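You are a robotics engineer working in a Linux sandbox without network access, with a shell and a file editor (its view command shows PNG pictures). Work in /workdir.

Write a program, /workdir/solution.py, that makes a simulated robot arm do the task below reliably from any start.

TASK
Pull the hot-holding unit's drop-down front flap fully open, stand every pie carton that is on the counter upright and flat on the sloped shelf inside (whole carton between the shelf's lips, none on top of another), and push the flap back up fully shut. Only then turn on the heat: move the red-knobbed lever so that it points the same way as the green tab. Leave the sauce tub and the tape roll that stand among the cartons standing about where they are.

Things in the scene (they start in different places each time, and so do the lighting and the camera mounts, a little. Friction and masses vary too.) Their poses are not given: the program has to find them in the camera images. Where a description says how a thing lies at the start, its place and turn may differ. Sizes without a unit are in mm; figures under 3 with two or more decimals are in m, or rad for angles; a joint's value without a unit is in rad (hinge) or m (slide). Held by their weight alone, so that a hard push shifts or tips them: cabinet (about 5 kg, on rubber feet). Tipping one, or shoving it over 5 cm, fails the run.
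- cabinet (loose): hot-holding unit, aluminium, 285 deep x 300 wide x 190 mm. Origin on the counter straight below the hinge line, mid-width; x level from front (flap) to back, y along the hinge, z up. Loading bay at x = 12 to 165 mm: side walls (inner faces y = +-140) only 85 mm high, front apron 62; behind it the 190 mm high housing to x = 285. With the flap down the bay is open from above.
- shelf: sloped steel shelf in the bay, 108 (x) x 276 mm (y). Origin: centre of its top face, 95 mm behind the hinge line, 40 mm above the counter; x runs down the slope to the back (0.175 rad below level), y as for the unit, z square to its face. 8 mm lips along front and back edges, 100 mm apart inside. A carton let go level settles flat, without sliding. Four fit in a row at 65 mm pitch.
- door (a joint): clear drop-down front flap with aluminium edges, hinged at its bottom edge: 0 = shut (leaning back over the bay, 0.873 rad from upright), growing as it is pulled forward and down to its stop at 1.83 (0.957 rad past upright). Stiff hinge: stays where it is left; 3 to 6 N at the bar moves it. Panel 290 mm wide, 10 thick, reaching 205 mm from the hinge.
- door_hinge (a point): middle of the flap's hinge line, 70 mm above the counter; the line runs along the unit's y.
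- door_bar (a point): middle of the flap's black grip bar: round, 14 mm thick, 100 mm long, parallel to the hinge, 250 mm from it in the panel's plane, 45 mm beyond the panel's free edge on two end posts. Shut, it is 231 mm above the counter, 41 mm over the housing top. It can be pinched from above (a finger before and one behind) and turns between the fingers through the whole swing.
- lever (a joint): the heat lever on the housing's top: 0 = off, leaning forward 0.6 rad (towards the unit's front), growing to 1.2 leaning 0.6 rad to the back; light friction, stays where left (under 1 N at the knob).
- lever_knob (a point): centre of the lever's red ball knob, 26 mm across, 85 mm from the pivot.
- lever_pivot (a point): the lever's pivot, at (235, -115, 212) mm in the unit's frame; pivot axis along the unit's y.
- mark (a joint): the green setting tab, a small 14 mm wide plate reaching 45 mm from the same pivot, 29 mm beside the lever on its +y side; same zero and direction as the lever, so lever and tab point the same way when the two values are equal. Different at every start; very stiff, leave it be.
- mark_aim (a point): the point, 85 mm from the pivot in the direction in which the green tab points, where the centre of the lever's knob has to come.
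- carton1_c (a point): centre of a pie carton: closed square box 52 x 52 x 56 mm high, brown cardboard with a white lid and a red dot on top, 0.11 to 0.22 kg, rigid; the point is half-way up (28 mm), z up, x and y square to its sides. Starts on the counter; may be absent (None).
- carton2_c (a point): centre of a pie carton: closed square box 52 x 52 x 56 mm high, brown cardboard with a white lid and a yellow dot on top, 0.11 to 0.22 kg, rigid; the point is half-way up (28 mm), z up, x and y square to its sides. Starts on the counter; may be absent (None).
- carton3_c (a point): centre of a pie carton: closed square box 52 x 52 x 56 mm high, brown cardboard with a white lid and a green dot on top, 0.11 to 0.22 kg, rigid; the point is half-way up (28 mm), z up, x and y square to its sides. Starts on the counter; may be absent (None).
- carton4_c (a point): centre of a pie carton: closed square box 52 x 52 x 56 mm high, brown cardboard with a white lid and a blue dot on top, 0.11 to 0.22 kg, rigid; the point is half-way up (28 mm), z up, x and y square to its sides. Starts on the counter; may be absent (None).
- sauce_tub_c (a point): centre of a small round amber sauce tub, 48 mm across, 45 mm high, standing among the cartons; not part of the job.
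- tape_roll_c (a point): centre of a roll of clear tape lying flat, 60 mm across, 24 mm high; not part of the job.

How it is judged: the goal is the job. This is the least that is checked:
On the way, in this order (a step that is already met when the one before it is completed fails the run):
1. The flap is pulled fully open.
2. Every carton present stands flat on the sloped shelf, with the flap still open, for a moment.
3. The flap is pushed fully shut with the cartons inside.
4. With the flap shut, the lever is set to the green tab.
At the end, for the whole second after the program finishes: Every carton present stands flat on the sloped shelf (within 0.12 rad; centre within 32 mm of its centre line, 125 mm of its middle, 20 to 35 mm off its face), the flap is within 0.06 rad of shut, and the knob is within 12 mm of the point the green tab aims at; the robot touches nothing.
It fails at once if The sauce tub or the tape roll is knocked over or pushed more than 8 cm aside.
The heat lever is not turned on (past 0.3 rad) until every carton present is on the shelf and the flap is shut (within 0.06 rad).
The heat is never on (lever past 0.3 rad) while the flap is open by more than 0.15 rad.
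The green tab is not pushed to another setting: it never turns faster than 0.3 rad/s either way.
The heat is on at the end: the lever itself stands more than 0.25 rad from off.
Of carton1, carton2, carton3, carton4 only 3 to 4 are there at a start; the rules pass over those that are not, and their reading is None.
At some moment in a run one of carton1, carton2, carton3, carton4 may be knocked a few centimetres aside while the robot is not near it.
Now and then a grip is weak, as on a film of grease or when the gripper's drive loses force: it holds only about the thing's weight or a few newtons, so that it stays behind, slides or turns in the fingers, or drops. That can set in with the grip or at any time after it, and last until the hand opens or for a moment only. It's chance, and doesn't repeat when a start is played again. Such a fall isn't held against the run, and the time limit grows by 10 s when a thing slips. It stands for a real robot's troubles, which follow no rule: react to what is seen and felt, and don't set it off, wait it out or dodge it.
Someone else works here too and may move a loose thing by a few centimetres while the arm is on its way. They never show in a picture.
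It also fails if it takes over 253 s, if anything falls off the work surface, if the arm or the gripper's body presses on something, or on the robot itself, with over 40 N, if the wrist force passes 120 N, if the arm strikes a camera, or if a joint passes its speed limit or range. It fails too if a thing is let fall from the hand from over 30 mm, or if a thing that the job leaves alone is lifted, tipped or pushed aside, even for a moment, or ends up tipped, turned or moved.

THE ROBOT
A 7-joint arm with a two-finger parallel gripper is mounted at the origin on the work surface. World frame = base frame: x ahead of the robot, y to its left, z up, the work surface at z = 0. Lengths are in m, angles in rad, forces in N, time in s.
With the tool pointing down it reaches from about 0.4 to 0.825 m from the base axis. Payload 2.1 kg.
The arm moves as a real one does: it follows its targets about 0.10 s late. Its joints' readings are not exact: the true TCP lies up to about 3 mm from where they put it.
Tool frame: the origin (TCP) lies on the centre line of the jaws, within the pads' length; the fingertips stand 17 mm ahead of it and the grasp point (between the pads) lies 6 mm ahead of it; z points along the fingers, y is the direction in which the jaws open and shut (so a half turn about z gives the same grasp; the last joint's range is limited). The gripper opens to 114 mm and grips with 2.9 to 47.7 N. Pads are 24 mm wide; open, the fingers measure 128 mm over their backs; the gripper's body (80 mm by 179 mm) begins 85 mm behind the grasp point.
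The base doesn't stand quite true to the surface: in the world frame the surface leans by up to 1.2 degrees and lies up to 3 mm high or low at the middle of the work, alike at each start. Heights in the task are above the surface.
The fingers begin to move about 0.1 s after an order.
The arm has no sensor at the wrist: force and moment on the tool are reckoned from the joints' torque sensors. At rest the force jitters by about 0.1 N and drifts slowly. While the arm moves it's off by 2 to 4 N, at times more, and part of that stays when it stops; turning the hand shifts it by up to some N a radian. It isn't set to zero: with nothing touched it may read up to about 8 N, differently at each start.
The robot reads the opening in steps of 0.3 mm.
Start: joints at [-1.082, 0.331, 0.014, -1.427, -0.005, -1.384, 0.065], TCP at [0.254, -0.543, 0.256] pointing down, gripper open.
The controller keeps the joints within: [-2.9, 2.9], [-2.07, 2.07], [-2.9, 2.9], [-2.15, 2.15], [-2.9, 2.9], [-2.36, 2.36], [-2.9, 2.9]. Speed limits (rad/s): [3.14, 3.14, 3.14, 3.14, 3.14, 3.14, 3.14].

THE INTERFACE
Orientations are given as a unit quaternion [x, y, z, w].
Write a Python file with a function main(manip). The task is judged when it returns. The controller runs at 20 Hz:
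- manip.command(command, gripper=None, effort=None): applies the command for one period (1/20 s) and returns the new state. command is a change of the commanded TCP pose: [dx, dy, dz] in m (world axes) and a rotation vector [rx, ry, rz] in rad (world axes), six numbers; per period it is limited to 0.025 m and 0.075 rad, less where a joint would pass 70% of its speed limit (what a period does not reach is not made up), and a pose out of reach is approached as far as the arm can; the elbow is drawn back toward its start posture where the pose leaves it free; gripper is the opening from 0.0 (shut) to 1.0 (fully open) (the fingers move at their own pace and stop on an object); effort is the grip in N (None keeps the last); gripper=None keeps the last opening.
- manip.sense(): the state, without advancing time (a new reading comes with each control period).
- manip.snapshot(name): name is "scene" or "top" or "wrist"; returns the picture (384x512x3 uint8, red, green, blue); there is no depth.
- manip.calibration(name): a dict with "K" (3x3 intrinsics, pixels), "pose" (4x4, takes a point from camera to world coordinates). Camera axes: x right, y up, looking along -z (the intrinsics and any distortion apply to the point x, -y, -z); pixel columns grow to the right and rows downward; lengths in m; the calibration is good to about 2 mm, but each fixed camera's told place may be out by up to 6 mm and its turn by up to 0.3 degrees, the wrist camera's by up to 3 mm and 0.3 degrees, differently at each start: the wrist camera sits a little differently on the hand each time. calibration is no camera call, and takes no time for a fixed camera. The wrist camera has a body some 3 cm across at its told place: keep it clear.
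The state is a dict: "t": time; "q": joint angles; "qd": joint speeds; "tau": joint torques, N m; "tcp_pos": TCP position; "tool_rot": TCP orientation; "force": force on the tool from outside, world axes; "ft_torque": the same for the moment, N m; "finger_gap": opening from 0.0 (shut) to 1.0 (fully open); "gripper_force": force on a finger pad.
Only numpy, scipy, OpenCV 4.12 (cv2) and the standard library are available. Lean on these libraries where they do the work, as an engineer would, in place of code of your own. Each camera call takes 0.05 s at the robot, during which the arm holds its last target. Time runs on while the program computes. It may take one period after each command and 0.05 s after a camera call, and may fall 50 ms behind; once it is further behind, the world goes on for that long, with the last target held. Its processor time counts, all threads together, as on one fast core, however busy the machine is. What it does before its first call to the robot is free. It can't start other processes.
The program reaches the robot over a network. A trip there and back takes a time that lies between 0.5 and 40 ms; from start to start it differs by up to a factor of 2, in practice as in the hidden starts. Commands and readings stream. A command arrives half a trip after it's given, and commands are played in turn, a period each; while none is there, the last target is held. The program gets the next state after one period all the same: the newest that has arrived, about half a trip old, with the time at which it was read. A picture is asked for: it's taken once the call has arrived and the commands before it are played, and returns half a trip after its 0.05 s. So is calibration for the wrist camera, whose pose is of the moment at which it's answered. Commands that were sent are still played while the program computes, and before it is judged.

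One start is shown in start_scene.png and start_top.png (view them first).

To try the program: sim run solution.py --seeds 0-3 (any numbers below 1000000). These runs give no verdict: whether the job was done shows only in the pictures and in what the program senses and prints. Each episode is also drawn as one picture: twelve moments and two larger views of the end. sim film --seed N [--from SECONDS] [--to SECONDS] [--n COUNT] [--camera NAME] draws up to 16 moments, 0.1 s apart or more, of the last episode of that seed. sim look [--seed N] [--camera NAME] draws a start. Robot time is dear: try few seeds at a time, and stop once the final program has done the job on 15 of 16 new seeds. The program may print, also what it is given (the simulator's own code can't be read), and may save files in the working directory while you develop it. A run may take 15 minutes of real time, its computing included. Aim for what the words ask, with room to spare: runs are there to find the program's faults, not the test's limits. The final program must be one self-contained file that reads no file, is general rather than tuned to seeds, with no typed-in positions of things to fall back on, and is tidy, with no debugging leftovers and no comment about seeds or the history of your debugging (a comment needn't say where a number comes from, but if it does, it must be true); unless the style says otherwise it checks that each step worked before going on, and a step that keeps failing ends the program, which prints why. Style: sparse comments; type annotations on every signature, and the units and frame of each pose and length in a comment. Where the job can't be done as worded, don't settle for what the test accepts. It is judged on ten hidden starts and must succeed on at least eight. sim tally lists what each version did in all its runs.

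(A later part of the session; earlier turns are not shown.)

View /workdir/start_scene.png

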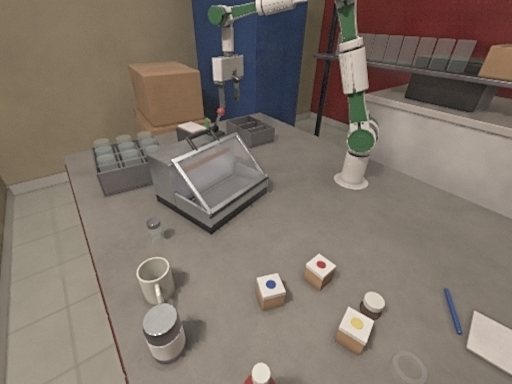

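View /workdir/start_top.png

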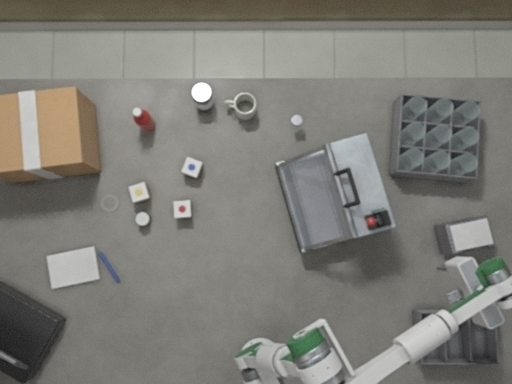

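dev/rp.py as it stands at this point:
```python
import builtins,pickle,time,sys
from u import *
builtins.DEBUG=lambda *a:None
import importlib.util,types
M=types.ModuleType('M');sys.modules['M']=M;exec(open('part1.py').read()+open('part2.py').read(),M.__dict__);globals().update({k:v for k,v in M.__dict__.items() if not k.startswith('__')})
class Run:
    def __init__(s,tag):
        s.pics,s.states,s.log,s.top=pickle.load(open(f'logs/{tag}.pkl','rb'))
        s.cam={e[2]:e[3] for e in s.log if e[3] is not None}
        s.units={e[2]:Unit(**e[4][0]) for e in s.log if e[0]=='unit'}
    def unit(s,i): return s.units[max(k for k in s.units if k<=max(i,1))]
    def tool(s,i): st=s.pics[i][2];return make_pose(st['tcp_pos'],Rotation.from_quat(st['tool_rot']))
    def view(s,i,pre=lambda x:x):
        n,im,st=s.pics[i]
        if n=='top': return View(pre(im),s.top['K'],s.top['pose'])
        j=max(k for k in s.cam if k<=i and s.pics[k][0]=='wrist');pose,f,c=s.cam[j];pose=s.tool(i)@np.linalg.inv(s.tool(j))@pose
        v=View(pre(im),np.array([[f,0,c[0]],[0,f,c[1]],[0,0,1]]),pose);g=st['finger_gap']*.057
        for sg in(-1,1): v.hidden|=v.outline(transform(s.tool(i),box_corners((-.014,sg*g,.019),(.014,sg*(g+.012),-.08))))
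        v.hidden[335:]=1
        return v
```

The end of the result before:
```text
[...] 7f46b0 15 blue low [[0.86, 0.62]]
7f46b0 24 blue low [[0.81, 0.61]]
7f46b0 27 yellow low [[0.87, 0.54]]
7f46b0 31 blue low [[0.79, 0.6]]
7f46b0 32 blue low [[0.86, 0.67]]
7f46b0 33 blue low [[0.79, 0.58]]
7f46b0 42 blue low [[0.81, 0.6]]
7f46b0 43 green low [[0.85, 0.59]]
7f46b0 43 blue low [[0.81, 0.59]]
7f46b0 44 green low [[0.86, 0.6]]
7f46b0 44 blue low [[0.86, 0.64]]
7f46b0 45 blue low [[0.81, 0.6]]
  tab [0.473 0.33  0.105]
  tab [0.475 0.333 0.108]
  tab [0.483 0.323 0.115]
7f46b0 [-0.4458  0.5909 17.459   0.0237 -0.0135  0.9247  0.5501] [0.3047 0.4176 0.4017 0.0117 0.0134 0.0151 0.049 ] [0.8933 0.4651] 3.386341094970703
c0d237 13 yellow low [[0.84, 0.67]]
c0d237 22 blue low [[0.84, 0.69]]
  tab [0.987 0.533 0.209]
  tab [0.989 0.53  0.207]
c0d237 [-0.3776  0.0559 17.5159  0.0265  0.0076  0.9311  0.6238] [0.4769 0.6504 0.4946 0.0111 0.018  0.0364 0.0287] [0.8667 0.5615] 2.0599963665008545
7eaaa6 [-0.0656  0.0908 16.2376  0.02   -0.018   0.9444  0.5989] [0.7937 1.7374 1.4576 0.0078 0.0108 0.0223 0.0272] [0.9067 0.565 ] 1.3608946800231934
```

```bash
cd /workdir/dev; cat > t6.py <<'E'
from rp import *
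ims=[]
def add(R,i,v,n,p,a):
    c=v.project(p[:3,3]).astype(int);c=np.clip(c,80,[430,300])-80
    im=cv2.resize(R.pics[i][1][c[1]:c[1]+160,c[0]:c[0]+160],None,fx=3,fy=3,interpolation=cv2.INTER_CUBIC)
    E=carton_edges(v,p,n);f=pull_to_edges(v,E,p,1.75)[0];px=E.seen(v,p)[0]
    for q,ok,sh in zip(px,f,v.shows(px)): cv2.circle(im,tuple(np.round((q-c)*3+1).astype(int)),2,(0,0,255) if not sh else (0,255,255) if ok else (255,0,255),-1)
    cv2.putText(im,a,(5,20),0,.6,(255,255,0),2);ims.append(im)
last=[];builtins.DEBUG=lambda k,v,*a: last.append(a) if k=='carton' else None
R=Run('01f863')
for i,(n,im,st) in enumerate(R.pics):
    if n=='wrist' and st['gripper_force']>5:
        v=R.view(i);v.hidden[:335]=0;T=R.tool(i);nm=[e[4][0] for e in R.log if e[0]=='grasp' and e[2]<=i][-1]
        fit_carton(v,nm,[T@shifted(turned(np.pi,X),.018*Z)],.003,1);h=np.linalg.inv(T)@last[-1][1];print(i,h[:3,3]*1e3,h[:2,2],last[-1][2:])
        if abs(h[0,2])>.1 or i==52: add(R,i,v,nm,last[-1][1],str(i))
for t,i,n in [('01f863',4,'red'),('7f46b0',33,'blue'),('7f46b0',24,'blue')]:
    R=Run(t);v=R.view(i);add(R,i,v,n,find_standing(v,n,R.unit(i)),t+str(i))
while len(ims)%3: ims.append(ims[0]*0)
save('a.png',np.vstack([np.hstack(ims[r:r+3]) for r in range(0,len(ims),3)]))
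E
python3 t6.py
```

```text
7 [ 0.0622 -0.1202 16.9826] [0.0276 0.0136] (np.float64(0.8666666666666667), np.float64(0.5900312412295378))
8 [ 3.5854  0.7494 23.0904] [0.0381 0.0202] (np.float64(0.5333333333333333), np.float64(0.3286405310320916))
16 [-0.5844  0.0153 17.8001] [0.028  0.0114] (np.float64(0.88), np.float64(0.5842018274242045))
17 [-0.6392  0.0869 18.0247] [0.0274 0.0105] (np.float64(0.8533333333333334), np.float64(0.6070221145968545))
18 [-0.254  -0.1306 17.2916] [0.0268 0.0167] (np.float64(0.9333333333333333), np.float64(0.6166259878344611))
19 [-0.3954  0.0088 17.4704] [0.0308 0.0108] (np.float64(0.9733333333333334), np.float64(0.6298946776592983))
25 [-0.3357  0.805  17.958 ] [ 0.0071 -0.0227] (np.float64(0.9866666666666667), np.float64(0.6229887821414931))
26 [-0.3431  0.7826 18.048 ] [ 0.0068 -0.0207] (np.float64(0.9733333333333334), np.float64(0.625800775641496))
27 [-0.0918 -0.3344 17.5343] [0.007  0.0045] (np.float64(0.88), np.float64(0.5681775662336354))
28 [-0.1517 -0.2773 17.7627] [0.0058 0.0034] (np.float64(0.8533333333333334), np.float64(0.6085990442650466))
34 [-0.3981 -0.6106 16.6276] [0.029  0.0198] (np.float64(0.8666666666666667), np.float64(0.513190771518159))
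35 [-0.5135 -0.4224 16.8816] [0.0294 0.0145] (np.float64(0.9066666666666666), np.float64(0.508431478586397))
42 [-0.5593 -0.5206 16.9197] [0.0294 0.0176] (np.float64(0.92), np.float64(0.5136698154640785))
43 [-0.5781 -0.4529 16.9367] [0.0309 0.0161] (np.float64(0.92), np.float64(0.5182314800711177))
50 [ 3.5867  0.2482 18.9919] [-0.2229  0.0043] (np.float64(0.9333333333333333), np.float64(0.66203676419652))
51 [ 3.7824  0.3481 18.9189] [-0.2285 -0.0004] (np.float64(0.9333333333333333), np.float64(0.6643319483730508))
52 [-3.7699 -0.1526 16.7639] [0.0401 0.0184] (np.float64(0.6533333333333333), np.float64(0.38680239364731156))
53 [ 3.9242  0.0301 18.8187] [-0.2305  0.0147] (np.float64(0.96), np.float64(0.6216698752003498))
59 [-1.0164 -0.2261 16.8573] [0.0369 0.0128] (np.float64(0.8133333333333334), np.float64(0.5567026217578692))
60 [-0.8721 -0.3482 16.5898] [0.0369 0.0157] (np.float64(0.8933333333333333), np.float64(0.5852131137588906))
67 [-1.0544 -0.2826 16.8861] [0.0352 0.0151] (np.float64(0.84), np.float64(0.5596882116793127))
```

View /workdir/dev/a.png

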